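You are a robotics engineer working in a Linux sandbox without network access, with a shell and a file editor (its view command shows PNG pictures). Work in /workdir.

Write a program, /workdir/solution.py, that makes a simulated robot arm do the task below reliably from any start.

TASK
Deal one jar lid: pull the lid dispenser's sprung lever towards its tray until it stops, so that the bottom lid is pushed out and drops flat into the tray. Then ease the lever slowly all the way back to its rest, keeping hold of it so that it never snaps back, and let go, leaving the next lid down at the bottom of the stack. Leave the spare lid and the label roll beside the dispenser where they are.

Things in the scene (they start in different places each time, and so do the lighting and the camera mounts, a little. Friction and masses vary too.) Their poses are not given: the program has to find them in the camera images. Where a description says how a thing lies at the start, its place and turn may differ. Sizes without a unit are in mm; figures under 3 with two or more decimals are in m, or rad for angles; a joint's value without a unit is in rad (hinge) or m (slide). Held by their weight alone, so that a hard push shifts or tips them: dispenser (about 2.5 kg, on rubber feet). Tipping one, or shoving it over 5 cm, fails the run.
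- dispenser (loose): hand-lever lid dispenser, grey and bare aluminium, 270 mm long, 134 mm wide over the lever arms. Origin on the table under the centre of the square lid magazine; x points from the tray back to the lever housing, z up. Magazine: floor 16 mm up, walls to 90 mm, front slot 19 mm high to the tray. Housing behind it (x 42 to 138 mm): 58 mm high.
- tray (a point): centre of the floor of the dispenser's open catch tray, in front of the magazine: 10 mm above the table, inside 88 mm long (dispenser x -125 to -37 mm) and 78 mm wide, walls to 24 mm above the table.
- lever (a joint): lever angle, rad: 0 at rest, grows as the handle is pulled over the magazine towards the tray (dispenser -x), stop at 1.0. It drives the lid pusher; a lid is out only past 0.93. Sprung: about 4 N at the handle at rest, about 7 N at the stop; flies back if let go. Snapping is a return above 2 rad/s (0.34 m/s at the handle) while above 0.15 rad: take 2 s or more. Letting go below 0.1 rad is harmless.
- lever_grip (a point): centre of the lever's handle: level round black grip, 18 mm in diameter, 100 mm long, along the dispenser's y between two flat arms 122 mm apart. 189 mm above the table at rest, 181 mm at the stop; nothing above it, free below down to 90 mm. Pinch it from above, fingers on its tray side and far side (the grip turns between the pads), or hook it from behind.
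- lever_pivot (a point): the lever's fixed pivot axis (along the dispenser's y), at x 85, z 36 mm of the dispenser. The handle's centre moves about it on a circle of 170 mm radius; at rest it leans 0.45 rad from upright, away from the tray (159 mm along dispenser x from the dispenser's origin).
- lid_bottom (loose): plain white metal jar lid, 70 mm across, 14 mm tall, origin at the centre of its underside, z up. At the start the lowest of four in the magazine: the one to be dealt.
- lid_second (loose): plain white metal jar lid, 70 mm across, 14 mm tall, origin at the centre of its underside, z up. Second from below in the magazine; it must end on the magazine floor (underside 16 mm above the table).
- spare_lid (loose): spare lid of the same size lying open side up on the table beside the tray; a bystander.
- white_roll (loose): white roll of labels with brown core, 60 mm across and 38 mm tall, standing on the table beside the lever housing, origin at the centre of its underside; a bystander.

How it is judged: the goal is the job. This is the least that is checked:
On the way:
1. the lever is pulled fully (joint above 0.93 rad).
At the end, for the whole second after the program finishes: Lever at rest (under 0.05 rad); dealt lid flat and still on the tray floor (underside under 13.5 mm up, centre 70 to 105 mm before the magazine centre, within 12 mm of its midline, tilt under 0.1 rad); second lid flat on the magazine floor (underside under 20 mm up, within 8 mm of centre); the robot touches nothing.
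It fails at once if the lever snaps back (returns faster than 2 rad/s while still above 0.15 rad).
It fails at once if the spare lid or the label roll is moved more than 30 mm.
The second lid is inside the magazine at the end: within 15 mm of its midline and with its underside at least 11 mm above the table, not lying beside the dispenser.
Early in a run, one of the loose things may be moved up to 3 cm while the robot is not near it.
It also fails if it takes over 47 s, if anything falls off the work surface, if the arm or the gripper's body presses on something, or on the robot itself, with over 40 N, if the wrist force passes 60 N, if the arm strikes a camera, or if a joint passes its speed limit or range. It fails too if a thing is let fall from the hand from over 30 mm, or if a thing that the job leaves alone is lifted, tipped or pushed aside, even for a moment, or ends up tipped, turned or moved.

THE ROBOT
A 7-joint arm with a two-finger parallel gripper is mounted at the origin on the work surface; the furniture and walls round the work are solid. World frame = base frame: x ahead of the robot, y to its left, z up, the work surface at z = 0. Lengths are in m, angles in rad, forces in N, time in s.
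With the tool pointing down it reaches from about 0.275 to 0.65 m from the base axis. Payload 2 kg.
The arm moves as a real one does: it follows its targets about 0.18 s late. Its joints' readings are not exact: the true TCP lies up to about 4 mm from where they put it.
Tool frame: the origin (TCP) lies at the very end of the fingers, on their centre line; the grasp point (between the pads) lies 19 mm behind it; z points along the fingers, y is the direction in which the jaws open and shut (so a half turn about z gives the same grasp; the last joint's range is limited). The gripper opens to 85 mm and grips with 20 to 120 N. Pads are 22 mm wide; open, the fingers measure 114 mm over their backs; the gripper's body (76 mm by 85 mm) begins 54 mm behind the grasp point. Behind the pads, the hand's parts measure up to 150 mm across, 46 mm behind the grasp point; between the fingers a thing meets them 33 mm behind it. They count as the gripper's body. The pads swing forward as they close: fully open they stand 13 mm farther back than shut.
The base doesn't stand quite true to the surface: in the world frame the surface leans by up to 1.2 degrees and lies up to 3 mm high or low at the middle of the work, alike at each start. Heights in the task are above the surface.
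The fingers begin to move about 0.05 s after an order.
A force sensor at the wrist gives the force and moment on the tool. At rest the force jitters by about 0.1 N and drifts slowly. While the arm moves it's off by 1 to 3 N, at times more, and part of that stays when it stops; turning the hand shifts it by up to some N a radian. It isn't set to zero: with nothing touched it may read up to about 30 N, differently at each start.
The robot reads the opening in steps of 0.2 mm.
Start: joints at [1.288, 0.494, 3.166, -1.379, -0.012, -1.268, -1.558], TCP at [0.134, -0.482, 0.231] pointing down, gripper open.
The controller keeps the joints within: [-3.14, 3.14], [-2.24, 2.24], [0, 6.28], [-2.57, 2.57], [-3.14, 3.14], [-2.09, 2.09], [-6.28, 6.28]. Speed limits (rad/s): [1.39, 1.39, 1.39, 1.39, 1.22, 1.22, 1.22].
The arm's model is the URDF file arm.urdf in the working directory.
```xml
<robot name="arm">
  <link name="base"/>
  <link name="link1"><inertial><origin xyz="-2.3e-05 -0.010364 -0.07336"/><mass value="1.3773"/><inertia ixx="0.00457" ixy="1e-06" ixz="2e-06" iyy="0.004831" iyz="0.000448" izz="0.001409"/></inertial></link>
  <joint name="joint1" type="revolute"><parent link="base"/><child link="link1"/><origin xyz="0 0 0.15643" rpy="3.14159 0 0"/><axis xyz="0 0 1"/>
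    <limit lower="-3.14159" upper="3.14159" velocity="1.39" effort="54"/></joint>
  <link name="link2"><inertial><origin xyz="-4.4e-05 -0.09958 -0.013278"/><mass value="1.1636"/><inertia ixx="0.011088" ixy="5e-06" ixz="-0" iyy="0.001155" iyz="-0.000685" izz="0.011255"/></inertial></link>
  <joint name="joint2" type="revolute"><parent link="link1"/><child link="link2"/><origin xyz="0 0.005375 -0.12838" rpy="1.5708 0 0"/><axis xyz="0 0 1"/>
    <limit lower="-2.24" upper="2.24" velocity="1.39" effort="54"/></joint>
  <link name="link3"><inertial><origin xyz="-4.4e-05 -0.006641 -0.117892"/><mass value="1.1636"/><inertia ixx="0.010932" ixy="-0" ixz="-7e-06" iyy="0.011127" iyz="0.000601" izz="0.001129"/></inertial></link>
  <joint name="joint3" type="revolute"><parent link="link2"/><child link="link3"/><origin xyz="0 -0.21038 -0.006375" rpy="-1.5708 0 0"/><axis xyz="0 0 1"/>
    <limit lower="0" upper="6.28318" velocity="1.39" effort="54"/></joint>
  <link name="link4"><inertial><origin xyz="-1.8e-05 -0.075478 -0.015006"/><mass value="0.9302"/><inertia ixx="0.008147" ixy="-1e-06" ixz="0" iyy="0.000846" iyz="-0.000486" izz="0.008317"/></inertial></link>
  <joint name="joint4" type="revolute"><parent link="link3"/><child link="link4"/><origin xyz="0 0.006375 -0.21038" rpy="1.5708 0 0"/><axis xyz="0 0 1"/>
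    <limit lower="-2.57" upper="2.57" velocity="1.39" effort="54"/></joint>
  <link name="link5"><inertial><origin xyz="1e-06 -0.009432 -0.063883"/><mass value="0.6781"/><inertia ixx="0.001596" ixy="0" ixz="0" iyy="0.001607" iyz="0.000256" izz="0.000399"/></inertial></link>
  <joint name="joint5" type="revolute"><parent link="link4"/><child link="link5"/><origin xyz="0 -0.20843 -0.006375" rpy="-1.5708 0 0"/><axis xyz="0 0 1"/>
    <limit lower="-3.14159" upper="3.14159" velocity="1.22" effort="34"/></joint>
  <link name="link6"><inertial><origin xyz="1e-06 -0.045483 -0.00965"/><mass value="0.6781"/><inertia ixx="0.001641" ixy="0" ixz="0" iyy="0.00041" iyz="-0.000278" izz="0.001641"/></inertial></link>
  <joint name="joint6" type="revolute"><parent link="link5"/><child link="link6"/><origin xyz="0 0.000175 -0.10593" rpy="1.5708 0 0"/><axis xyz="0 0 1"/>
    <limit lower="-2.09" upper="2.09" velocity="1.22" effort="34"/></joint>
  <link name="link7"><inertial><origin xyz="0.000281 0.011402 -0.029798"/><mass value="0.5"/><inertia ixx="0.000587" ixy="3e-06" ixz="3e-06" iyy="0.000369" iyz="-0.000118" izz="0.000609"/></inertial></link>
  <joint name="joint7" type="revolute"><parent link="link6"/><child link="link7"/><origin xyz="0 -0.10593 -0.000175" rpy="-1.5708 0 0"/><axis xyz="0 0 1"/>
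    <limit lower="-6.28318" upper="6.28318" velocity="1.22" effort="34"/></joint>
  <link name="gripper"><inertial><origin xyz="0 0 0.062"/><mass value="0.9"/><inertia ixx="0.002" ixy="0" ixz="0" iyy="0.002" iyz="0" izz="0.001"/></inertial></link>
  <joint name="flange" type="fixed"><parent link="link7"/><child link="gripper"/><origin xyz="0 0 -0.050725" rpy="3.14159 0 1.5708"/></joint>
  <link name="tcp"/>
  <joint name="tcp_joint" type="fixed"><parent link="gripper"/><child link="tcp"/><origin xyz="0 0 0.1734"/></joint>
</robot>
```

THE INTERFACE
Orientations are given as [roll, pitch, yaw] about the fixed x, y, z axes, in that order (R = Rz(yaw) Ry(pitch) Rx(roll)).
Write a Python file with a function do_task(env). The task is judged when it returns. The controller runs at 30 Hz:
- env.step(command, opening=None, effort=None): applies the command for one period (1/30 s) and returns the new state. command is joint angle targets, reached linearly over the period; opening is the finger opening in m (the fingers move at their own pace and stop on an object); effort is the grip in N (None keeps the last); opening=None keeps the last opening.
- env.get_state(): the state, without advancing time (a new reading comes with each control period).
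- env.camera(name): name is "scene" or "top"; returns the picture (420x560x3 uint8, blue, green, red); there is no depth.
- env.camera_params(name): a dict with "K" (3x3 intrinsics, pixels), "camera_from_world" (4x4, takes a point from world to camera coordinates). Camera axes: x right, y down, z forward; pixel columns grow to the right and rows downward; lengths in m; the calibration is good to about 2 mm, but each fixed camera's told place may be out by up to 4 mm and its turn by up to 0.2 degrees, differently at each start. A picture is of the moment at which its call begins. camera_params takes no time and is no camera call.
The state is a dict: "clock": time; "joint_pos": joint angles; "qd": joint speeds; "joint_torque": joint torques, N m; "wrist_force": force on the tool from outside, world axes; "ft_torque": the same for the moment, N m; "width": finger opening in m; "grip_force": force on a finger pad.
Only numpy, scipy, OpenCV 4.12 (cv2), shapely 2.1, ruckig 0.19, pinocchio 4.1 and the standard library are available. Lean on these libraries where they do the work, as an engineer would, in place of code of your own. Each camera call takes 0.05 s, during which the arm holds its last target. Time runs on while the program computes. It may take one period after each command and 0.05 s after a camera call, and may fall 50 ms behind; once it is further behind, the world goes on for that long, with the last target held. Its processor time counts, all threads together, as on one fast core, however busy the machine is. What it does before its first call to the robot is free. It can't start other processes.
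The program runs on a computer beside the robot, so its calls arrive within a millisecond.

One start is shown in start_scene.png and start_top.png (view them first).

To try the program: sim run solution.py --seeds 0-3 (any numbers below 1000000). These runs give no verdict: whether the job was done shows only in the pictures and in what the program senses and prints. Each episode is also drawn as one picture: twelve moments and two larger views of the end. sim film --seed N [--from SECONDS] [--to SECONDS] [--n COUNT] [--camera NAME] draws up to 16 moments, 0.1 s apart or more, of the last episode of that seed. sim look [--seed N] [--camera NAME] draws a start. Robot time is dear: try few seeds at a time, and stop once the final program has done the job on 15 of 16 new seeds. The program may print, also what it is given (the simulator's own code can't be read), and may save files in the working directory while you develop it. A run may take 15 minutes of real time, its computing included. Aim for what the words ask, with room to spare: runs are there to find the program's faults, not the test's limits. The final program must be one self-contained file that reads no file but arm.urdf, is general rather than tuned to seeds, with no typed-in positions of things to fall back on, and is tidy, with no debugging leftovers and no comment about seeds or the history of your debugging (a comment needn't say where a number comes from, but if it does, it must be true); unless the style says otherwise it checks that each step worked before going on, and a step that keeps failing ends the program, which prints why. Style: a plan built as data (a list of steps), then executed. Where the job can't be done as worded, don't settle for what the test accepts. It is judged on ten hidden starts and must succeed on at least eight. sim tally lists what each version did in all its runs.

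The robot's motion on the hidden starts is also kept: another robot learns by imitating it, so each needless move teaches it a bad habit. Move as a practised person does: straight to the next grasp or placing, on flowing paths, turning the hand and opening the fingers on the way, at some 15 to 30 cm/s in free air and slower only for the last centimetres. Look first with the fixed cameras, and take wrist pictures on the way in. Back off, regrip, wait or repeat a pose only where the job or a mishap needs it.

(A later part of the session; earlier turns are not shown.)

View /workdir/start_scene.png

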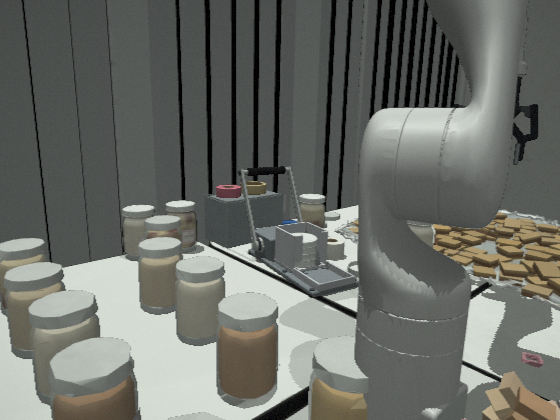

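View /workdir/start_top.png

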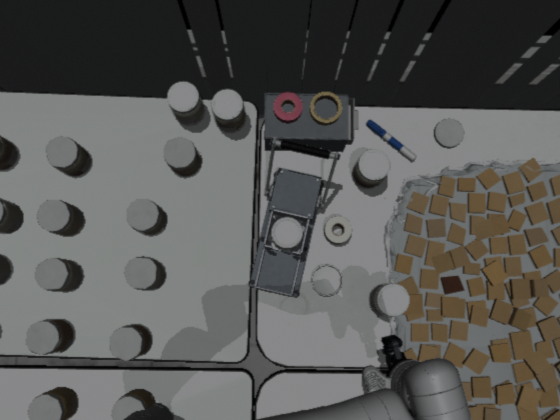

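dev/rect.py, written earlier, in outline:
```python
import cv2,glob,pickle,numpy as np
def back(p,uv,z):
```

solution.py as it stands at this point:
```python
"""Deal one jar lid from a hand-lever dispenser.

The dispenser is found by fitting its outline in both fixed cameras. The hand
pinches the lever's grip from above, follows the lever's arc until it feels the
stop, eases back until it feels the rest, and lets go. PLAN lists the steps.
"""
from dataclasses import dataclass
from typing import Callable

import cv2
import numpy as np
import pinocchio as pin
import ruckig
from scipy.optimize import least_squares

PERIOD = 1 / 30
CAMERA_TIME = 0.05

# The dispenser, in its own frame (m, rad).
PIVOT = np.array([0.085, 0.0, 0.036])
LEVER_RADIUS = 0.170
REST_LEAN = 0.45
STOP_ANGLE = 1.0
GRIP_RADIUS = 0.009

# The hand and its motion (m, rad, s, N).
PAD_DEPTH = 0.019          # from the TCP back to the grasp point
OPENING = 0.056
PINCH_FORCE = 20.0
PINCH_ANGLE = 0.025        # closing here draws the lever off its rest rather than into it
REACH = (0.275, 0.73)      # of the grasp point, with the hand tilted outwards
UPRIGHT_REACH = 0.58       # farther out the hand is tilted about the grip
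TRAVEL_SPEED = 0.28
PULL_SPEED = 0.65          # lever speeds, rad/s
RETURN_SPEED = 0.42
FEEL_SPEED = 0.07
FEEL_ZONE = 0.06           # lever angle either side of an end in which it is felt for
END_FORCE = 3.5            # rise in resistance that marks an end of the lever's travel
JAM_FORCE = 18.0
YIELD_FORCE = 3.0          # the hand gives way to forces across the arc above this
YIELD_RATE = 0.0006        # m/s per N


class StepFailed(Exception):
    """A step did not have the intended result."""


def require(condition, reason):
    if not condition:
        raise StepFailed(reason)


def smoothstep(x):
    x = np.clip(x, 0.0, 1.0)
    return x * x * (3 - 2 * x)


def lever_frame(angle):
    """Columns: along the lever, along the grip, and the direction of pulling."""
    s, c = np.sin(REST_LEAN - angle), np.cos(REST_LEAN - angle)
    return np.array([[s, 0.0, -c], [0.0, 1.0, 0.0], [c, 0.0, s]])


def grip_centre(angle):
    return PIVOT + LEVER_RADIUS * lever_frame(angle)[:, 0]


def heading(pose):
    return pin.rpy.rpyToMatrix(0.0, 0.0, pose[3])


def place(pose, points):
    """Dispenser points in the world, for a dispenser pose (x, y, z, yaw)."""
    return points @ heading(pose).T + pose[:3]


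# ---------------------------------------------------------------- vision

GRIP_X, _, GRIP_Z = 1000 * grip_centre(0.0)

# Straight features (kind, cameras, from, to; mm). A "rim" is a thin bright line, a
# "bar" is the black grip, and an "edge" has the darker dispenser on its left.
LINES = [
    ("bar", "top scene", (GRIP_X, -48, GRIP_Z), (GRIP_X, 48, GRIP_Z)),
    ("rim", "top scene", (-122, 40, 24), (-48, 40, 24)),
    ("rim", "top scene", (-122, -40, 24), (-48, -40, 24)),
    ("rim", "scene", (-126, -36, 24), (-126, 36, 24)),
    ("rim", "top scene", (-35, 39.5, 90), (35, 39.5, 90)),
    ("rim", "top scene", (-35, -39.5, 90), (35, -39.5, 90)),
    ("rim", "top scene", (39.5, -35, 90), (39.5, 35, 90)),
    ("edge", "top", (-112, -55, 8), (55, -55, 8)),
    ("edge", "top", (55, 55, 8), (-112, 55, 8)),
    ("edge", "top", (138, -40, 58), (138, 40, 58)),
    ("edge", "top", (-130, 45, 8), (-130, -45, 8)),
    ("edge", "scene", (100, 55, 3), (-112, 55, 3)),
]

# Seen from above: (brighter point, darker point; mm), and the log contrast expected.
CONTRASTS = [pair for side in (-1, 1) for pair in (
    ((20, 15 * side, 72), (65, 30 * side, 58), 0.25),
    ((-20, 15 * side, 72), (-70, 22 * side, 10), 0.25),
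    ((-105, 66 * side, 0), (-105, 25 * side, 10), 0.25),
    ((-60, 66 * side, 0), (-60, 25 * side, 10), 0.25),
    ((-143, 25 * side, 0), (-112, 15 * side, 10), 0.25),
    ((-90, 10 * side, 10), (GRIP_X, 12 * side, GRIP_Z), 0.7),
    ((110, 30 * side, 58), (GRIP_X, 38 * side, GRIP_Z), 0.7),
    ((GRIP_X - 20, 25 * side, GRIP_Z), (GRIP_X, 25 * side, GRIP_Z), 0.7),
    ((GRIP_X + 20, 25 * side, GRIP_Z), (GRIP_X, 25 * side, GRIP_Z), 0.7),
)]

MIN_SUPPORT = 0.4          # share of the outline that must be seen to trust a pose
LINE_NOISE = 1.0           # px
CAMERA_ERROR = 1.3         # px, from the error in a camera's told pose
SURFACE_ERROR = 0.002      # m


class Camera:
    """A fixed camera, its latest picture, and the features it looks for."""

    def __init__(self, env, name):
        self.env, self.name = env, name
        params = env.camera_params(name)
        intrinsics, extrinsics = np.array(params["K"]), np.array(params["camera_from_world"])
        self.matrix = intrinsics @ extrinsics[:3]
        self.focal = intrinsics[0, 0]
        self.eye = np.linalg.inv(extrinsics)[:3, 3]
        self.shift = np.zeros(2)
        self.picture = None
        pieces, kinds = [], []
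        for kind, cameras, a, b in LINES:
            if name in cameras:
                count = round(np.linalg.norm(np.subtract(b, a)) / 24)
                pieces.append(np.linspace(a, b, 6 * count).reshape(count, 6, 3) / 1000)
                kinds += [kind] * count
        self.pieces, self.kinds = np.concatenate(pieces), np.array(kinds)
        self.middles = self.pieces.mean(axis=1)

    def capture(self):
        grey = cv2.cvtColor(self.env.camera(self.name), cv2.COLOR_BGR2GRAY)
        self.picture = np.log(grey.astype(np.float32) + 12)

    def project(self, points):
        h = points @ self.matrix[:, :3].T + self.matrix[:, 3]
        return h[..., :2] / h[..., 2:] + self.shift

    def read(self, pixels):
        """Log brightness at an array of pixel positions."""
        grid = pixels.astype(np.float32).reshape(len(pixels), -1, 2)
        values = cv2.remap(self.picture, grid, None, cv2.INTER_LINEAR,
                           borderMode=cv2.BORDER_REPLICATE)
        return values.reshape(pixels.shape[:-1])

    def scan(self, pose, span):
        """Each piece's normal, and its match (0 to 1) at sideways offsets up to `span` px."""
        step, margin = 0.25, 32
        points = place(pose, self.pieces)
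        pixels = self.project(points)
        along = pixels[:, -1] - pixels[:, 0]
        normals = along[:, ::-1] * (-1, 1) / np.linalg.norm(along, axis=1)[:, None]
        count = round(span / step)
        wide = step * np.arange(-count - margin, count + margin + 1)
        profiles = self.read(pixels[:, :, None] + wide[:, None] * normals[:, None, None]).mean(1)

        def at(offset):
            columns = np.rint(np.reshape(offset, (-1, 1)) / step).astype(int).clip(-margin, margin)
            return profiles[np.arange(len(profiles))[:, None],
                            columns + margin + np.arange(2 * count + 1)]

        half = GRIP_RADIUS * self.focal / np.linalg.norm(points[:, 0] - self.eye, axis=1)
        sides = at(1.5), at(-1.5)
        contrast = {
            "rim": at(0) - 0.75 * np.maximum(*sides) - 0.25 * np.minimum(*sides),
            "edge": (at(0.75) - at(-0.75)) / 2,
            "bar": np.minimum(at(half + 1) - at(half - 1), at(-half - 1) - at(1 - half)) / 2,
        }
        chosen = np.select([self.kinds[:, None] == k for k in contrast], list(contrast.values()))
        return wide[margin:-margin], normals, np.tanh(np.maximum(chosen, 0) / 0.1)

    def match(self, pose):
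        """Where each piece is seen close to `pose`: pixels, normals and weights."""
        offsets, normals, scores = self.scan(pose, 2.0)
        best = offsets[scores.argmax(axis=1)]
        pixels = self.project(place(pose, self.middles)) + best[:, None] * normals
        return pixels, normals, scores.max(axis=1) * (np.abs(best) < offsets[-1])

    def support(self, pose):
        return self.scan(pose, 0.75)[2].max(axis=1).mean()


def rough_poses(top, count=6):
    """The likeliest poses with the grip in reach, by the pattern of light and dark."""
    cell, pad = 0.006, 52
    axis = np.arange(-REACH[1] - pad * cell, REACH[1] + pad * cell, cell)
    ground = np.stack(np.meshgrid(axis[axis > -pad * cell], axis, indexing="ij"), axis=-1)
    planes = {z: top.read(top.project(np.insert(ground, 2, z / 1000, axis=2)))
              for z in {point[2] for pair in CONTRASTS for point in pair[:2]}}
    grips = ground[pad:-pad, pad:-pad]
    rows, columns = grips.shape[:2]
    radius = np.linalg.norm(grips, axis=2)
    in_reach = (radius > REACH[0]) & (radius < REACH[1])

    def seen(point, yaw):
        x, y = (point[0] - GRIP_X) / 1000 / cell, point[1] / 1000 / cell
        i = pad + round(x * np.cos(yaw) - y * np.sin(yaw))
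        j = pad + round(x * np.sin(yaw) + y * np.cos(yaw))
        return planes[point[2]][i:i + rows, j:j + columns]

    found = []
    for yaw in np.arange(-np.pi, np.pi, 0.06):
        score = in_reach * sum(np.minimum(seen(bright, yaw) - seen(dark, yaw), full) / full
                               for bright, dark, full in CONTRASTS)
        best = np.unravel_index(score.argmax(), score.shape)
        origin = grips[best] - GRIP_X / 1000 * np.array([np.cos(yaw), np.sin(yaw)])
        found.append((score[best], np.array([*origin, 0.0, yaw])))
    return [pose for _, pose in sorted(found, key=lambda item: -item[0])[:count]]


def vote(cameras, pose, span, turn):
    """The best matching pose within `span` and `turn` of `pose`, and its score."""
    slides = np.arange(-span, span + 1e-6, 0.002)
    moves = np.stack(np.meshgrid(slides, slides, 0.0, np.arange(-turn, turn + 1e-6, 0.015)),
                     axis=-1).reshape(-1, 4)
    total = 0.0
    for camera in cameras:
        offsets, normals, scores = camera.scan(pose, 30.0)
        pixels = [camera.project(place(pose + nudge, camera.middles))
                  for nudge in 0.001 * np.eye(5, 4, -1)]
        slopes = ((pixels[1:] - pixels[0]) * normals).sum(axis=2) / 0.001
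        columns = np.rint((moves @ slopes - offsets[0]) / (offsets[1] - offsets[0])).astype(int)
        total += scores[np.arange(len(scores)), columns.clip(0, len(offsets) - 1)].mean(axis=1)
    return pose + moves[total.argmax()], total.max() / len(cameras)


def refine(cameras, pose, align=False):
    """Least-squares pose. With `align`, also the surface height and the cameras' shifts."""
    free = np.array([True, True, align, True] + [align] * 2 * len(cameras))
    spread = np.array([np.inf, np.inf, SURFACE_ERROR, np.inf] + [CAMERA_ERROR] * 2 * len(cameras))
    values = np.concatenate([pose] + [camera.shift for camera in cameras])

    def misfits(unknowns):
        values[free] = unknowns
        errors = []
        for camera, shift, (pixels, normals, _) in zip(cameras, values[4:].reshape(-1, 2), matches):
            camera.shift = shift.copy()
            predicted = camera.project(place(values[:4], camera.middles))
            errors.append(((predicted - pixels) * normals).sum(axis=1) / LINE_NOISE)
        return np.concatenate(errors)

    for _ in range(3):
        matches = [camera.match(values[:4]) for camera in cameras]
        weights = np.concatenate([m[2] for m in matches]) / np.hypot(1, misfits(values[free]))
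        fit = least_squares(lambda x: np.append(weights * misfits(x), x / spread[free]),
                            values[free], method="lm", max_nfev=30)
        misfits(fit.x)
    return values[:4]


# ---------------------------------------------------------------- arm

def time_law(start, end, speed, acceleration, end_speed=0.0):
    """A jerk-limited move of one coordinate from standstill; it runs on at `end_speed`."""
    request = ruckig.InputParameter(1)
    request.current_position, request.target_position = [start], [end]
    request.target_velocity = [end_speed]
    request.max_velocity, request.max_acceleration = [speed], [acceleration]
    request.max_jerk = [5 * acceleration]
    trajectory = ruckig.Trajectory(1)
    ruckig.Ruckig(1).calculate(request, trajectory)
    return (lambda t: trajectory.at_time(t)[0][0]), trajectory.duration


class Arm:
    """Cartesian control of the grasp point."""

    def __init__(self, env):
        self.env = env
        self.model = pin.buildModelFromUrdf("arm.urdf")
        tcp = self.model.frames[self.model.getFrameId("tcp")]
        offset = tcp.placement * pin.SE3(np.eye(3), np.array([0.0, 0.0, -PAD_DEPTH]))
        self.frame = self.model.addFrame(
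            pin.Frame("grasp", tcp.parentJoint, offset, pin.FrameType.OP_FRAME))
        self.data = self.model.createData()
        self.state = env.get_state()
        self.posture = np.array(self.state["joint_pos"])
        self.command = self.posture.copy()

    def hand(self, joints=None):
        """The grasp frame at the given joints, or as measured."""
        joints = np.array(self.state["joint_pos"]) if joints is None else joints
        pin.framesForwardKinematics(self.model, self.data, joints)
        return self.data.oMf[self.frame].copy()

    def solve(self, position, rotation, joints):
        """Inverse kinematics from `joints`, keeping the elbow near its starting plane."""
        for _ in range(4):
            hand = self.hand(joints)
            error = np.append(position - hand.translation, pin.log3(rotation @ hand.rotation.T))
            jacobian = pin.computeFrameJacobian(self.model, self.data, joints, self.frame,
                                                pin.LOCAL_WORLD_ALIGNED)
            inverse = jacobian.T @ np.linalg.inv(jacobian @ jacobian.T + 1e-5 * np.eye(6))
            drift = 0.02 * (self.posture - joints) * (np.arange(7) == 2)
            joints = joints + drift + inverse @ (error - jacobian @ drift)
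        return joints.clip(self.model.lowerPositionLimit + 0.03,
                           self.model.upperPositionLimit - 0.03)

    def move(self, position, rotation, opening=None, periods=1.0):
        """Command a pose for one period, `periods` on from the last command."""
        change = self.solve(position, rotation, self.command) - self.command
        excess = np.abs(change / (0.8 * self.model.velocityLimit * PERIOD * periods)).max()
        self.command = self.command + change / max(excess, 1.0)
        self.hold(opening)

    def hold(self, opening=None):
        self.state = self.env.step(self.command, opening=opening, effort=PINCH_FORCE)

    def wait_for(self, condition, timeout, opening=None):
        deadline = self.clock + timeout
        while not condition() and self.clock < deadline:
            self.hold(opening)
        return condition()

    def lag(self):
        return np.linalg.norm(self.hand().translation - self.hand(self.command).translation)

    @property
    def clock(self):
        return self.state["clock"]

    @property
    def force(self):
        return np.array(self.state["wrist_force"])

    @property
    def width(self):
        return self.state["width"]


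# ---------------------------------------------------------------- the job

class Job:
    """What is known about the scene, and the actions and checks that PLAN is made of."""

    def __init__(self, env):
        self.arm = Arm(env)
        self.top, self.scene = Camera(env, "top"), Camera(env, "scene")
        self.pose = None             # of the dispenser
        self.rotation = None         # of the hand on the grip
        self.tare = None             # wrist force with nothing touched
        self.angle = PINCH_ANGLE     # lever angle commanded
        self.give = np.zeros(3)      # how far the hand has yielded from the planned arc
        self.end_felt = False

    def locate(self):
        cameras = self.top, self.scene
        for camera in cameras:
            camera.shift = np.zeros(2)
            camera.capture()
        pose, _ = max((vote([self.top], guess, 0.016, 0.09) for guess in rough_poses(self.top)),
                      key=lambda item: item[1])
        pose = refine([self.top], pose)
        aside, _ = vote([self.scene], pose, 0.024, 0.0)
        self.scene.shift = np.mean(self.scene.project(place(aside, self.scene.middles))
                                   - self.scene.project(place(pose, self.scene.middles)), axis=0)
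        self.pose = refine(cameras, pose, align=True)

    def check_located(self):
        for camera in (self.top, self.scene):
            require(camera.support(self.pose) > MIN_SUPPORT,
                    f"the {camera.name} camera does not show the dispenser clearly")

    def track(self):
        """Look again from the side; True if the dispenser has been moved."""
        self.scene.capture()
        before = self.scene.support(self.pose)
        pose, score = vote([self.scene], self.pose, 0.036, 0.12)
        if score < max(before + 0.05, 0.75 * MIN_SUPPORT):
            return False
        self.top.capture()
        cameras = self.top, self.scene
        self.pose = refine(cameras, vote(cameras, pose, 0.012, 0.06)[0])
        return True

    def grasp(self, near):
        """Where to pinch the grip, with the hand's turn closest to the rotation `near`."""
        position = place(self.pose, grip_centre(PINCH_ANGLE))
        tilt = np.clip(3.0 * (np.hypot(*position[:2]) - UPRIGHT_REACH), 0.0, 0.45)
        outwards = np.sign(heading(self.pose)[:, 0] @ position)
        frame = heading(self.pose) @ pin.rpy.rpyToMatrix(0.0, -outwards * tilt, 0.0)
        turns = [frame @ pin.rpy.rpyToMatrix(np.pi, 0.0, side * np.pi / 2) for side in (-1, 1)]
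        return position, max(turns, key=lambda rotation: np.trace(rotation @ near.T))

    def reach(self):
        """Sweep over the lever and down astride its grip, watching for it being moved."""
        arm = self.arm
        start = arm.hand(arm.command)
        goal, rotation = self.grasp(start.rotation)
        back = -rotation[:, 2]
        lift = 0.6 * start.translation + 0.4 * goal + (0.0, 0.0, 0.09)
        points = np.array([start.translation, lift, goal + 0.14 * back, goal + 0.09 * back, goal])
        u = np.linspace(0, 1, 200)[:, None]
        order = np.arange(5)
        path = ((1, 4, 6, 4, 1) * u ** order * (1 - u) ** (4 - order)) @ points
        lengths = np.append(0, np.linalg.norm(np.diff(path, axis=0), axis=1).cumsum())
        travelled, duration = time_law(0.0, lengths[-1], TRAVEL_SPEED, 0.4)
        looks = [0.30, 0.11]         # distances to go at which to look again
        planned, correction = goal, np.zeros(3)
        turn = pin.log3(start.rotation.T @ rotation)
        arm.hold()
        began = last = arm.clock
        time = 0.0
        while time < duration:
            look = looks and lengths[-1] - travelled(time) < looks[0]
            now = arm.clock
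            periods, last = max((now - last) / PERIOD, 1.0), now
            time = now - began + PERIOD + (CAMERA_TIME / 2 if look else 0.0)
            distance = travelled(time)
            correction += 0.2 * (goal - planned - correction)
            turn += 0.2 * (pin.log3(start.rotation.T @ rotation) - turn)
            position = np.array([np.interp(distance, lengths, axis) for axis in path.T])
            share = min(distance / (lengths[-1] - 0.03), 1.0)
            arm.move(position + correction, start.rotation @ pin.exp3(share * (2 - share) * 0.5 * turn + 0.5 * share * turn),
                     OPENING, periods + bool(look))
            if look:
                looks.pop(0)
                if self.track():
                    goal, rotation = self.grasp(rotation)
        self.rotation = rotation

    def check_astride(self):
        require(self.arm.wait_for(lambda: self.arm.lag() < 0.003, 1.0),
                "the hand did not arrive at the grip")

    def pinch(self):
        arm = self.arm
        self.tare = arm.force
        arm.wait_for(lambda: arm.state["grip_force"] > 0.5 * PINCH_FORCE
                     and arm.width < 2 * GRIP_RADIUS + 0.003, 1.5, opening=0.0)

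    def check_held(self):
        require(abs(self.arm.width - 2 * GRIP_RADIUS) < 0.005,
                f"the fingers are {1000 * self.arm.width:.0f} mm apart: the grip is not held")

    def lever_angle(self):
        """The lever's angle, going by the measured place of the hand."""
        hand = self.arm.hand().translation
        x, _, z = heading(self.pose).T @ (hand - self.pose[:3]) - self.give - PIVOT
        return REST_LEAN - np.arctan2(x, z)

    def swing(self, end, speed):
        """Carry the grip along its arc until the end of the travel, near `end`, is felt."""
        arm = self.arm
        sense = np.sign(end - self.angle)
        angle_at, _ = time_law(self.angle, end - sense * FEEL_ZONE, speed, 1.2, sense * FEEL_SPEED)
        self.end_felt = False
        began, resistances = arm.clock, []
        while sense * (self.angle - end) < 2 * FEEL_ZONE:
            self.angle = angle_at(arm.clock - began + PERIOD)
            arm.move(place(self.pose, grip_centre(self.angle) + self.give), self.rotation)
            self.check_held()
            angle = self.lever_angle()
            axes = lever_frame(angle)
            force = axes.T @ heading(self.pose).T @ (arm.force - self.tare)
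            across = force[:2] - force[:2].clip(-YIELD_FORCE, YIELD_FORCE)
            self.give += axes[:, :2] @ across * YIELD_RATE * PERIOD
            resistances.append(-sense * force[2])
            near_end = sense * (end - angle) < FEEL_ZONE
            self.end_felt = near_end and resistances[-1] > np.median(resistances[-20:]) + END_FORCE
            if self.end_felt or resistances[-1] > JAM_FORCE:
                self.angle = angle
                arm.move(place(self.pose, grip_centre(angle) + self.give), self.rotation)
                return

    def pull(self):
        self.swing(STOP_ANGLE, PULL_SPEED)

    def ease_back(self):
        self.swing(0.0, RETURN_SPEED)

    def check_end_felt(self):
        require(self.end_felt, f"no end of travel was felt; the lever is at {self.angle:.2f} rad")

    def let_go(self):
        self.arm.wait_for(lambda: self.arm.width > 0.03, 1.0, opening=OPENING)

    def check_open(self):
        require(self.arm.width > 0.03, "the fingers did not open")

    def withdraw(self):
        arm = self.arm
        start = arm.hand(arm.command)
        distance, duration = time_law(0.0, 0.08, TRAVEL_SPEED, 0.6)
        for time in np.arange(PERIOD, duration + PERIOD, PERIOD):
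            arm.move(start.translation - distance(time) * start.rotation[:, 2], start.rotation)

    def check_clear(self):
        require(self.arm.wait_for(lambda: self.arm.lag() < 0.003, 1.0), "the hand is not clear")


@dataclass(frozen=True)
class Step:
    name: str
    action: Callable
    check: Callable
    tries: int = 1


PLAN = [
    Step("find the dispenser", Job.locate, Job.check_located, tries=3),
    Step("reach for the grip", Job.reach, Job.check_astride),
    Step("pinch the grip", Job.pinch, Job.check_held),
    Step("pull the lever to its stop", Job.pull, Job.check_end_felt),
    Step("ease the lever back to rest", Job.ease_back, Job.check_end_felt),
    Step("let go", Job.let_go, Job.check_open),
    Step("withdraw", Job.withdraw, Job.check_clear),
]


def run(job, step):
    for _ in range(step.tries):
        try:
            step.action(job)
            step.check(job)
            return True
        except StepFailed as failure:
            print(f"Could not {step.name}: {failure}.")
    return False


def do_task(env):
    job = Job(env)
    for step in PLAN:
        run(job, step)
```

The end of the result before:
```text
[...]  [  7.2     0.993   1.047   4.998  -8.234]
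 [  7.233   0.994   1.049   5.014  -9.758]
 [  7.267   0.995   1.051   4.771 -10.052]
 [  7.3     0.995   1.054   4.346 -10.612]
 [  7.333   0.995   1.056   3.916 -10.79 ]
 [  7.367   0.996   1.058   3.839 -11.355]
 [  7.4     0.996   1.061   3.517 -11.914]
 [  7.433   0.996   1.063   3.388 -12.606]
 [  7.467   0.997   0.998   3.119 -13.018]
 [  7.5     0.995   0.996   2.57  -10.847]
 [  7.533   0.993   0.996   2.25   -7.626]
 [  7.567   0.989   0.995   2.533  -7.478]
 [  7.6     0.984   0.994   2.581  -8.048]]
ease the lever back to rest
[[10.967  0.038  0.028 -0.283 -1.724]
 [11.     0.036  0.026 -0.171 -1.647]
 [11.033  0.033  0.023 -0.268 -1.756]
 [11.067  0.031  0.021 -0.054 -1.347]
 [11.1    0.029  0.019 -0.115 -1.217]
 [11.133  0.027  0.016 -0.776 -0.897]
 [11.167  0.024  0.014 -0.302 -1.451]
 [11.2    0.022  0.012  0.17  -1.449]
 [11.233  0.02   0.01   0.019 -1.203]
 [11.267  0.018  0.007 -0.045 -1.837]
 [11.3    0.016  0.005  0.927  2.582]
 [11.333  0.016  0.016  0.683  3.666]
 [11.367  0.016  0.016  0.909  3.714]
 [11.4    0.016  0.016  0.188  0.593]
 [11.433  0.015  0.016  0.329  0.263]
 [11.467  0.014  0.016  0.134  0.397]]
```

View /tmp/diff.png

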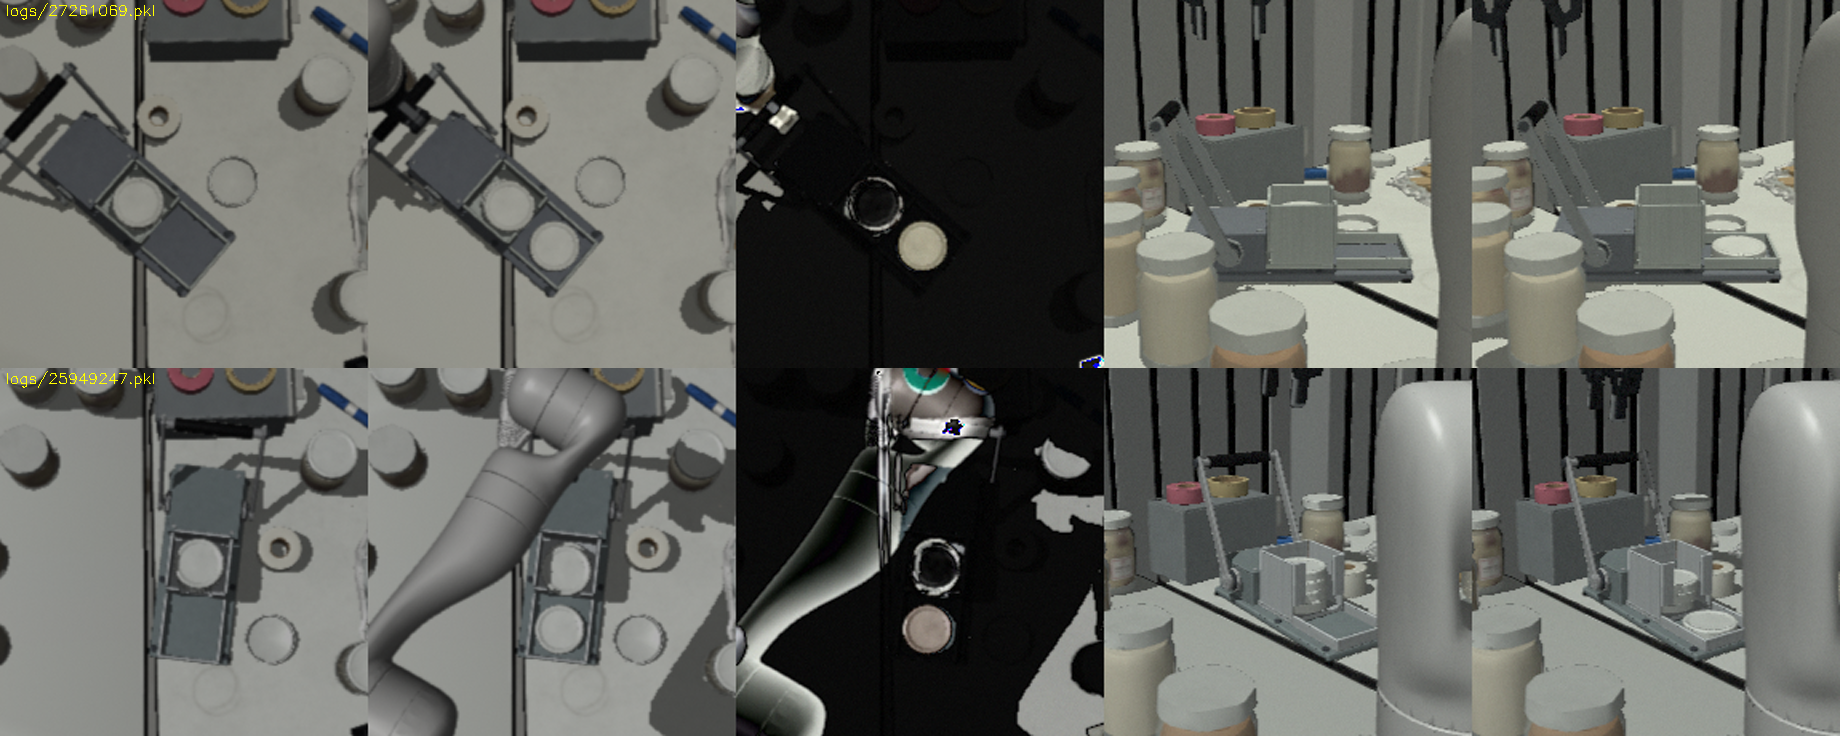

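```bash
cd /workdir; python - <<'E'
s=open('solution.py').read()
a=s.index('# The hand and its motion');b=s.index('class StepFailed')
s=s[:a]+'''# The hand and its motion (m, rad, s, N).
ARM_DELAY = 0.18
PAD_DEPTH = 0.022          # the grip rolls towards the fingertips as it is pulled: start deep
OPENING = 0.056
PINCH_FORCE = 20.0
PINCH_ANGLE = 0.03         # closing here draws the lever off its rest rather than into it
REACH = (0.275, 0.73)      # of the grasp point, with the hand tilted outwards
UPRIGHT_REACH = 0.58       # farther out the hand is tilted about the grip
TRAVEL_SPEED = 0.28
LOOKS = (0.30, 0.11)       # distances short of the grip at which to look again
DESCENT = 0.07             # the last part of the reach, in which a bump stops the hand
BUMP_FORCE = 10.0

# Working the lever (rad, rad/s, N).
PULL_SPEED = 0.65
RETURN_SPEED = 0.45
FEEL_SPEED = 0.12
FEEL_ZONE = 0.06           # an end of the travel is felt for within this of where it is expected
SPRING_SAG = 0.04          # how far the hand trails its target against the spring at the stop
END_FORCE = 3.5            # rise in resistance that marks an end of the travel
JAM_FORCE = 18.0
YIELD_FORCE = 3.0          # the hand gives way to forces across the arc above this
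YIELD_RATE = 0.0006        # m/s per N


'''+s[b:]
a=s.index('def smoothstep');b=s.index('def lever_frame')
s=s[:a]+s[b:]
s=s.replace('''# ---------------------------------------------------------------- arm
''','''def tray_contrast(top, pose):
    """How much brighter the middle of the tray is than the grey plate around it."""
    lid = [(x, y, 24) for x in (-100, -85, -70) for y in (-15, 0, 15)]
    plate = [(x, y, 10) for x in (-105, -90, -75, -60) for y in (-48, 48)]
    lid, plate = (top.read(top.project(place(pose, np.array(points) / 1000)))
                  for points in (lid, plate))
    return np.median(lid) - np.median(plate)


# ---------------------------------------------------------------- arm
''')
s=s.replace('''SURFACE_ERROR = 0.002      # m
''','''SURFACE_ERROR = 0.002      # m
LID_CONTRAST = 0.2         # of a white lid in the tray, as a log ratio
''')
s=s.replace('''class Arm:
''','''def swoop(start, goal, back):
    """A curve that arches over and comes down against `back`: position at a distance; length."""
    lift = start + 0.4 * (goal - start) + (0.0, 0.0, 0.2 * np.hypot(*(goal - start)[:2]))
    height = min(0.14, 0.5 * np.linalg.norm(goal - start))
    controls = np.array([start, lift, goal + height * back, goal + 0.65 * height * back, goal])
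    points = BPoly(controls[:, None], (0, 1))(np.linspace(0, 1, 200))
    lengths = np.append(0, np.linalg.norm(np.diff(points, axis=0), axis=1).cumsum())
    return make_interp_spline(lengths, points, k=1), lengths[-1]


class Arm:
''')
s=s.replace("from scipy.optimize","from scipy.interpolate import BPoly, make_interp_spline\nfrom scipy.optimize")
a=s.index('    def move(self, position');b=s.index('    def wait_for')
s=s[:a]+'''    def move(self, position, rotation, opening=None):
        """Command a pose for one period, within the joints' speed limits."""
        change = self.solve(position, rotation, self.command) - self.command
        interval = np.clip(self.clock - self.commanded_at, PERIOD, PERIOD + CAMERA_TIME)
        excess = np.abs(change / (0.8 * self.model.velocityLimit * interval)).max()
        self.command = self.command + change / max(excess, 1.0)
        self.hold(opening)

    def hold(self, opening=None):
        self.commanded_at = self.clock
        self.state = self.env.step(self.command, opening=opening, effort=PINCH_FORCE)

'''+s[b:]
s=s.replace('''        self.command = self.posture.copy()
''','''        self.command = self.posture.copy()
        self.commanded_at = self.clock
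''')
s=s.replace('''        return self.state["clock"]''','''        return self.env.get_state()["clock"]''')
a=s.index('    def reach(self):')
s=s[:a]+'''    def reach(self):
        """Sweep over the lever and down astride its grip, following it if it is moved."""
        arm = self.arm
        start = arm.hand(arm.command)
        goal, self.rotation = self.grasp(start.rotation)
        path, length = swoop(start.translation, goal, -self.rotation[:, 2])
        travelled, duration = time_law(0.0, length, TRAVEL_SPEED, 0.4)
        looks = [distance for distance in LOOKS if distance < length]
        detour, turn = np.zeros(3), pin.log3(start.rotation.T @ self.rotation)
        free_force = arm.force
        arm.hold(OPENING)
        began, time = arm.clock, 0.0
        while time < duration:
            look = bool(looks) and length - travelled(time) < looks[0]
            time = arm.clock - began + PERIOD + look * CAMERA_TIME / 2
            distance = travelled(time)
            detour += 0.2 * (goal - path(length) - detour)
            turn += 0.2 * (pin.log3(start.rotation.T @ self.rotation) - turn)
            share = min(distance / (length - DESCENT / 2), 1.0)
            arm.move(path(distance) + detour, start.rotation @ pin.exp3(share * turn))
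            if length - distance > DESCENT:
                free_force = free_force + 0.3 * (arm.force - free_force)
            require(length - distance > DESCENT
                    or np.linalg.norm(arm.force - free_force) < BUMP_FORCE,
                    "the fingers met something on the way down")
            if look:
                looks.pop(0)
                if self.track():
                    goal, self.rotation = self.grasp(self.rotation)

    def check_astride(self):
        require(not self.track(), "the dispenser has been moved")
        goal, _ = self.grasp(self.rotation)
        require(self.arm.wait_for(lambda: self.arm.distance_to(goal) < 0.003, 1.0),
                "the hand did not arrive at the grip")

    def holding(self):
        return abs(self.arm.width - 2 * GRIP_RADIUS) < 0.004

    def pinch(self):
        arm = self.arm
        self.tare = arm.force
        arm.wait_for(lambda: self.holding() and arm.state["grip_force"] > PINCH_FORCE / 2,
                     1.0, opening=0.0)

    def check_held(self):
        require(self.holding(), f"the fingers are {1000 * self.arm.width:.0f} mm apart")

    def lever_angle(self):
        """The lever's angle, going by the measured place of the hand."""
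        hand = self.arm.hand().translation
        x, _, z = heading(self.pose).T @ (hand - self.pose[:3]) - self.give - PIVOT
        return REST_LEAN - np.arctan2(x, z)

    def carry_grip(self, angle):
        self.angle = angle
        self.arm.move(place(self.pose, grip_centre(angle) + self.give), self.rotation)

    def swing(self, end, speed, sag=0.0):
        """Carry the grip along its arc until the end of the travel, near `end`, is felt."""
        arm = self.arm
        sense = 1.0 if end > STOP_ANGLE / 2 else -1.0
        angle_at, _ = time_law(self.angle, end + sag - sense * 0.6 * FEEL_ZONE,
                               speed, 1.2, sense * FEEL_SPEED)
        self.end_felt = False
        began, resistances = arm.clock, []
        while self.holding() and sense * (self.angle - sag - end) < 2.5 * FEEL_ZONE:
            self.carry_grip(angle_at(arm.clock - began + PERIOD))
            angle = self.lever_angle()
            axes = lever_frame(angle)
            force = axes.T @ heading(self.pose).T @ (arm.force - self.tare)
            across = force[:2] - force[:2].clip(-YIELD_FORCE, YIELD_FORCE)
            self.give += axes[:, :2] @ across * YIELD_RATE * PERIOD
            resistances.append(-sense * force[2])
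            self.end_felt = (sense * (end - angle) < FEEL_ZONE and
                             min(resistances[-2:]) > np.median(resistances[-20:]) + END_FORCE)
            if self.end_felt or resistances[-1] > JAM_FORCE:
                self.carry_grip(self.angle - sense * FEEL_SPEED * ARM_DELAY)
                break

    def pull(self):
        self.swing(STOP_ANGLE, PULL_SPEED, SPRING_SAG)
        if self.end_felt:
            self.rest_angle = self.lever_angle() - STOP_ANGLE

    def ease_back(self):
        self.swing(max(self.rest_angle, 0.0), RETURN_SPEED)

    def check_end_felt(self):
        self.check_held()
        require(self.end_felt, f"its end was not felt; it is at {self.lever_angle():.2f} rad")

    def let_go(self):
        self.arm.wait_for(lambda: self.arm.width > OPENING / 2, 1.0, opening=OPENING)

    def check_open(self):
        require(self.arm.width > OPENING / 2, "the fingers did not open")

    def withdraw(self):
        arm = self.arm
        start = arm.hand(arm.command)
        distance, duration = time_law(0.0, DESCENT, TRAVEL_SPEED, 0.6)
        for time in np.arange(PERIOD, duration + PERIOD, PERIOD):
            arm.move(start.translation - distance(time) * start.rotation[:, 2], start.rotation)

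    def check_clear(self):
        goal = self.arm.hand(self.arm.command).translation
        require(self.arm.wait_for(lambda: self.arm.distance_to(goal) < 0.003, 1.0),
                "the hand is caught on something")

    def look_at_tray(self):
        self.top.capture()

    def check_dealt(self):
        require(tray_contrast(self.top, self.pose) > LID_CONTRAST, "no lid shows in the tray")


@dataclass(frozen=True)
class Step:
    name: str
    action: Callable
    check: Callable
    tries: int = 1
    undo: tuple = ()       # actions that make things safe after a failure
    back: int = 0          # how many steps to go back for the next try


BACK_OFF = (Job.let_go, Job.withdraw, Job.track)

PLAN = [
    Step("find the dispenser", Job.locate, Job.check_located, tries=3),
    Step("reach for the grip", Job.reach, Job.check_astride, tries=3, undo=BACK_OFF),
    Step("pinch the grip", Job.pinch, Job.check_held, tries=3, undo=BACK_OFF, back=1),
    Step("pull the lever to its stop", Job.pull, Job.check_end_felt,
         undo=(Job.ease_back, Job.let_go, Job.withdraw)),
    Step("ease the lever back to rest", Job.ease_back, Job.check_end_felt,
         undo=(Job.let_go, Job.withdraw)),
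    Step("let go", Job.let_go, Job.check_open, tries=2),
    Step("withdraw", Job.withdraw, Job.check_clear),
    Step("see the dealt lid", Job.look_at_tray, Job.check_dealt, tries=2),
]


def run(job, step):
    """Do a step and check it; True if it worked."""
    try:
        step.action(job)
        step.check(job)
    except StepFailed as failure:
        print(f"Could not {step.name}: {failure}.")
        for action in step.undo:
            action(job)
        return False
    return True


def do_task(env):
    job = Job(env)
    tries_left = [step.tries for step in PLAN]
    index = 0
    while index < len(PLAN):
        if run(job, PLAN[index]):
            index += 1
            continue
        tries_left[index] -= 1
        if not tries_left[index]:
            print("Giving up.")
            return
        index -= PLAN[index].back
    print("Lid dealt; lever back at rest.")
'''
s=s.replace('''    def lag(self):
        return np.linalg.norm(self.hand().translation - self.hand(self.command).translation)
''','''    def distance_to(self, position):
        return np.linalg.norm(self.hand().translation - position)
''')
s=s.replace('''        self.end_felt = False

    def locate''','''        self.rest_angle = 0.0        # where the rest is expected, going by the stop
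        self.end_felt = False

    def locate''')
open('solution.py','w').write(s)
E
cat > dev/trk.py <<'E'
import sys;sys.path[:0]=['dev','.']
import solution as S,numpy as np,pickle,time
from rect import D
np.set_printoptions(precision=1,suppress=True,linewidth=170)
rng=np.random.default_rng(0)
class Env:
    def get_state(s): return D[0]['state']
    def camera(s,n): return s.im[n]
    def camera_params(s,n): return s.L['params'][n]
for f in sys.argv[1:]:
    e=Env();e.L=L=pickle.load(open(f,'rb'));j=S.Job(e);P=L['pics']
    j.top.shift=L['shift']['top'];j.scene.shift=L['shift']['scene']
    e.im=dict(top=[p for p in P if p[0]=='top'][0][2]);j.top.capture();c0=S.tray_contrast(j.top,L['rows'][0]['pose'])
    e.im=dict(top=[p for p in P if p[0]=='top'][-1][2],scene=[p for p in P if p[0]=='scene'][-2][2]);j.top.capture()
    err=[];G=S.grip_centre(0)
    for i in range(40):
        a=rng.uniform(0,6.28);r=rng.uniform(.003,.031)
        j.pose=L['pose']+[r*np.cos(a),r*np.sin(a),0,rng.uniform(-.1,.1)*(i%2)];m=j.track()
        err.append((r*1e3,m,np.linalg.norm(S.place(j.pose,G)-S.place(L['pose'],G))*1e3,abs(j.pose[3]-L['pose'][3])*1e3))
    err=np.array(err)
    print(f,'tray %.2f -> %.2f'%(c0,S.tray_contrast(j.top,L['pose'])),'worst',err[err[:,2].argsort()[-3:]].tolist().__repr__()[:0],err[err[:,2].argsort()[-3:]].ravel(),'median',np.median(err[:,2]).round(1))
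E
export OMP_NUM_THREADS=1; python dev/trk.py logs/*.pkl
python - <<'E'
import sys;sys.path[:0]=['dev','.']
import solution as S,numpy as np
from rect import D
class Env:
    def __init__(s,d): s.d=d;s.t=0;s.q=d['state']['joint_pos'];s.tr=[]
    def get_state(s): return dict(s.d['state'],clock=s.t,joint_pos=s.q)
    def camera(s,n): s.t+=.05;return s.d[n]
    def camera_params(s,n): return s.d[n+'_p']
    def step(s,c,opening=None,effort=None): s.t+=1/30;s.q=c;s.tr.append((s.t,*c));return s.get_state()
for d in D:
    e=Env(d);j=S.Job(e);j.locate();j.reach();T=np.array(e.tr);g,R=j.grasp(j.rotation)
    P=np.array([R.T@(j.arm.hand(q).translation-g) for q in T[:,1:]])
    i=np.argmax(-P[:,2][::-1]>.022+.012+.005);lat=np.abs(P[::-1][i,:2])*1e3
    print('tray %.2f'%S.tray_contrast(j.top,j.pose),'T %.2f'%e.t,'qd',np.abs(np.diff(T[:,1:],axis=0)/np.diff(T[:,0])[:,None]).max(0).round(2),'off-axis as tips pass the bar',lat.round(1),'err %.4f'%j.arm.distance_to(g),T[-1,1:].round(2))
E
```

```text
logs/25949247.pkl tray 0.16 -> 0.64 worst  [9.5 1.  0.8 0.1 3.9 0.  3.9 0.  8.6 0.  8.6 0. ] median 0.7
logs/27261069.pkl tray 0.03 -> 0.66 worst  [ 3.2  0.  10.4 54.5 13.9  0.  13.9  0.  16.9  0.  20.4 67.3] median 0.3
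tray 0.01 T 3.17 qd [0.91 0.65 0.08 0.53 0.03 0.47 0.85] off-axis as tips pass the bar [0.4 2. ] err 0.0000 [ 0.34  0.74  3.15 -1.14 -0.03 -1.24 -2.37]
tray -0.01 T 2.97 qd [0.62 0.57 0.09 0.32 0.11 0.76 0.98] off-axis as tips pass the bar [1.  1.3] err 0.0000 [ 0.55  0.77  3.17 -1.12 -0.14 -0.99 -2.75]
tray 0.03 T 3.23 qd [0.99 0.61 0.18 0.29 0.07 0.55 0.7 ] off-axis as tips pass the bar [0.1 2.7] err 0.0000 [ 0.2   0.58  3.12 -1.43  0.01 -1.12 -2.13]
tray 0.16 T 3.00 qd [0.66 0.58 0.07 0.36 0.08 0.68 0.98] off-axis as tips pass the bar [0.9 1.3] err 0.0000 [ 0.51  0.76  3.17 -1.12 -0.11 -1.07 -2.71]
tray -0.00 T 3.13 qd [0.67 0.6  0.08 0.34 0.08 0.67 0.98] off-axis as tips pass the bar [1.5 1.9] err 0.0000 [ 0.44  0.76  3.17 -1.12 -0.1  -1.04 -2.8 ]
tray 0.01 T 3.23 qd [0.8  0.62 0.05 0.46 0.04 0.56 0.98] off-axis as tips pass the bar [1.2 2.1] err 0.0000 [ 0.34  0.75  3.16 -1.12 -0.08 -1.14 -2.68]
tray 0.00 T 3.03 qd [0.84 0.61 0.05 0.5  0.04 0.49 0.98] off-axis as tips pass the bar [0.6 1.6] err 0.0000 [ 0.45  0.75  3.16 -1.12 -0.06 -1.2  -2.49]
tray 0.00 T 3.00 qd [0.74 0.6  0.05 0.43 0.04 0.52 0.98] off-axis as tips pass the bar [1.2 2.1] err 0.0000 [ 0.44  0.74  3.16 -1.14 -0.05 -1.19 -2.66]
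tray 0.01 T 3.30 qd [0.99 0.63 0.14 0.38 0.07 0.49 0.81] off-axis as tips pass the bar [0.4 2.8] err 0.0000 [ 0.18  0.63  3.13 -1.35  0.01 -1.16 -2.32]
tray 0.01 T 3.00 qd [0.9  0.62 0.11 0.54 0.05 0.48 0.65] off-axis as tips pass the bar [0.2 2.3] err 0.0000 [ 0.42  0.74  3.14 -1.15 -0.01 -1.25 -2.08]
tray 0.01 T 3.10 qd [0.7  0.58 0.06 0.38 0.11 0.74 0.98] off-axis as tips pass the bar [1.2 2. ] err 0.0000 [ 0.5   0.78  3.16 -1.1  -0.15 -1.02 -2.64]
tray 0.22 T 2.77 qd [0.61 0.54 0.07 0.39 0.05 0.53 0.98] off-axis as tips pass the bar [1.1 1.5] err 0.0000 [ 0.57  0.74  3.18 -1.14 -0.06 -1.18 -2.74]
```

```bash
cd /workdir; python - <<'E'
s=open('solution.py').read()
a=s.index('        self.scene.capture()\n        before');b=s.index('    def grasp(self')
s=s[:a]+'''        scene, cameras = self.scene, (self.top, self.scene)
        scene.capture()
        pose = refine([scene], vote([scene], self.pose, 0.036, 0.12)[0])
        if scene.support(pose) < max(scene.support(self.pose) + 0.04, MIN_SUPPORT):
            return False
        self.top.capture()
        pose = refine(cameras, vote(cameras, pose, 0.012, 0.06)[0])
        slide = place(pose, grip_centre(0.0)) - place(self.pose, grip_centre(0.0))
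        if np.linalg.norm(slide) < 0.003 and abs(pose[3] - self.pose[3]) < 0.02:
            return False
        self.pose = pose
        return True

'''+s[b:]
a=s.index('    lid = [(x, y, 24)');b=s.index('# ---------------------------------------------------------------- arm')
s=s[:a]+'''    def brightness(xs, ys, z):
        points = np.array([(x, y, z) for x in xs for y in ys]) / 1000
        return np.median(top.read(top.project(place(pose, points))))

    plate = max(brightness(range(-105, -55, 15), [side], 10) for side in (-48, 48))
    return brightness((-100, -85, -70), (-15, 0, 15), 24) - plate


'''+s[b:]
s=s.replace("LID_CONTRAST = 0.2 ","LID_CONTRAST = 0.1 ")
open('solution.py','w').write(s)
E
export OMP_NUM_THREADS=1; python dev/trk.py logs/*.pkl
cat > dev/trk2.py <<'E'
import sys;sys.path[:0]=['dev','.']
import solution as S,numpy as np,time
from rect import D
np.set_printoptions(precision=1,suppress=True,linewidth=170)
rng=np.random.default_rng(0)
class Env:
    def __init__(s,d): s.d=d
    def get_state(s): return s.d['state']
    def camera(s,n): return s.d[n]
    def camera_params(s,n): return s.d[n+'_p']
G=S.grip_centre(0)
for d in D:
    j=S.Job(Env(d));j.locate();p=j.pose.copy();t=time.time();z=j.track();t=time.time()-t;err=[]
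    for i in range(40):
        a=rng.uniform(0,6.28);r=rng.uniform(.003,.031)
        j.pose=p+[r*np.cos(a),r*np.sin(a),0,rng.uniform(-.1,.1)*(i%2)];m=j.track()
        err.append((r*1e3,m,np.linalg.norm(S.place(j.pose,G)-S.place(p,G))*1e3))
    err=np.array(err);print('tray %.2f t %.3f'%(S.tray_contrast(j.top,p),t),z,err[err[:,2].argsort()[-3:]].ravel())
E
python dev/trk2.py
```

```text
logs/25949247.pkl tray -0.02 -> 0.46 worst  [12.5  1.   0.8  0.3 10.6  1.   0.8  1.4  9.5  1.   0.8  1.1] median 0.8
logs/27261069.pkl tray 0.02 -> 0.65 worst  [28.5  1.   0.4  1.7 17.2  1.   0.4  1.6 28.9  1.   0.4  1.8] median 0.3
tray -0.02 t 0.070 False [22.2  1.   0.2 30.2  1.  11.4 27.5  1.  14.9]
tray -0.03 t 0.053 False [17.   1.   0.2 30.3  1.   0.2  5.5  0.   5.5]
tray 0.02 t 0.052 False [21.1  1.   0.2 16.3  1.   0.2 14.7  1.   0.2]
tray -0.02 t 0.047 False [13.9  1.   0.2 15.7  1.   0.2 24.2  1.   0.2]
tray -0.01 t 0.051 False [12.   1.   0.3 15.5  1.   0.3 23.5  1.   0.3]
tray -0.00 t 0.061 False [13.5  1.   0.2  6.6  1.   0.2  3.9  0.   3.9]
tray -0.02 t 0.066 False [ 9.3  1.   0.3 24.6  1.   0.4  3.3  0.   3.3]
tray -0.00 t 0.063 False [30.   1.   0.8 16.5  1.   0.8  3.8  0.   3.8]
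tray -0.01 t 0.061 False [ 6.1  1.   0.2 17.5  1.   0.3  3.6  0.  11.6]
tray 0.01 t 0.065 False [25.1  1.   0.3  3.4  0.   3.4 25.9  0.  25.9]
tray -0.02 t 0.063 False [ 5.   0.   5.  24.7  1.  32.7 25.8  1.  32.9]
tray 0.02 t 0.065 False [3.8 0.  3.8 6.9 0.  6.9 5.2 0.  9.1]
```

```bash
cd /workdir; python - <<'E'
s=open('solution.py').read()
a=s.index('    def track(self):');b=s.index('    def grasp(self')
s=s[:a]+'''    def update_pose(self):
        """Fit the latest pictures; True if the dispenser has been moved."""
        pose, _ = vote(self.cameras, self.pose, 0.036, 0.12)
        slide = place(pose, grip_centre(0.0)) - place(self.pose, grip_centre(0.0))
        if np.linalg.norm(slide) < 0.004 and abs(pose[3] - self.pose[3]) < 0.02:
            return False
        pose = refine(self.cameras, vote(self.cameras, pose, 0.016, 0.06)[0])
        before, after = (np.mean([camera.support(p) for camera in self.cameras])
                         for p in (self.pose, pose))
        if after < before + 0.05:
            return False
        self.pose = pose
        return True

    def track(self):
        for camera in self.cameras:
            camera.capture()
        return self.update_pose()

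'''+s[b:]
s=s.replace('''        self.top, self.scene = Camera(env, "top"), Camera(env, "scene")
''','''        self.cameras = self.top, self.scene = Camera(env, "top"), Camera(env, "scene")
''')
s=s.replace('''        cameras = self.top, self.scene
        for camera in cameras:
            camera.shift''','''        for camera in self.cameras:
            camera.shift''').replace("refine(cameras, pose, align=True)","refine(self.cameras, pose, align=True)").replace("for camera in (self.top, self.scene):","for camera in self.cameras:")
s=s.replace('''LOOKS = (0.30, 0.11)       # distances short of the grip at which to look again''','''LOOKS = (0.15, 0.12)       # distances short of the grip at which each camera looks again''')
s=s.replace('''        looks = [distance for distance in LOOKS if distance < length]
''','''        looks = list(zip(LOOKS, (self.scene, self.top))) if length > LOOKS[0] else []
''').replace("length - travelled(time) < looks[0]\n","length - travelled(time) < looks[0][0]\n")
s=s.replace('''                looks.pop(0)
                if self.track():
''','''                looks.pop(0)[1].capture()
                if not looks and self.update_pose():
''')
open('solution.py','w').write(s)
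E
export OMP_NUM_THREADS=1; python dev/trk.py logs/*.pkl; python dev/trk2.py
```

```text
logs/25949247.pkl tray -0.02 -> 0.46 worst  [10.6  1.   0.8  0.9 15.9  1.   0.8  0.2  8.6  1.   0.8  0.1] median 0.7
logs/27261069.pkl tray 0.02 -> 0.65 worst  [16.9  1.   0.4  1.8  6.6  1.   0.4  1.8 14.6  1.   0.4  1.9] median 0.2
tray -0.02 t 0.075 False [30.5  1.   0.2 26.3  1.   0.3  3.9  0.   3.9]
tray -0.03 t 0.073 False [13.3  1.   0.2  9.3  1.   0.2 14.6  1.   0.2]
tray 0.02 t 0.083 False [13.7  1.   0.2  3.3  1.   0.2 14.9  1.   0.2]
tray -0.02 t 0.083 False [16.   1.   0.3  8.7  1.   0.4  3.1  0.   3.1]
tray -0.01 t 0.086 False [28.1  1.   0.3  9.2  1.   0.3  3.4  0.   3.4]
tray -0.00 t 0.072 False [ 9.8  1.   0.2 19.7  1.   0.2  3.9  0.   3.9]
tray -0.02 t 0.069 False [19.1  1.   0.4  3.3  0.   3.3  5.1  0.   5.1]
tray -0.00 t 0.073 False [12.9  1.   0.7 22.1  1.   0.7  3.8  0.   3.8]
tray -0.01 t 0.089 False [30.2  1.   0.2 18.5  1.   0.2 15.4  1.   0.2]
tray 0.01 t 0.071 False [25.9  1.   0.4  5.7  1.   0.4  3.4  0.   3.4]
tray -0.02 t 0.074 False [12.3  1.   0.3  3.2  0.   3.2  3.8  0.   3.8]
tray 0.02 t 0.067 False [ 3.8  1.   0.2 24.9  1.   0.2 22.6  1.   0.2]
```

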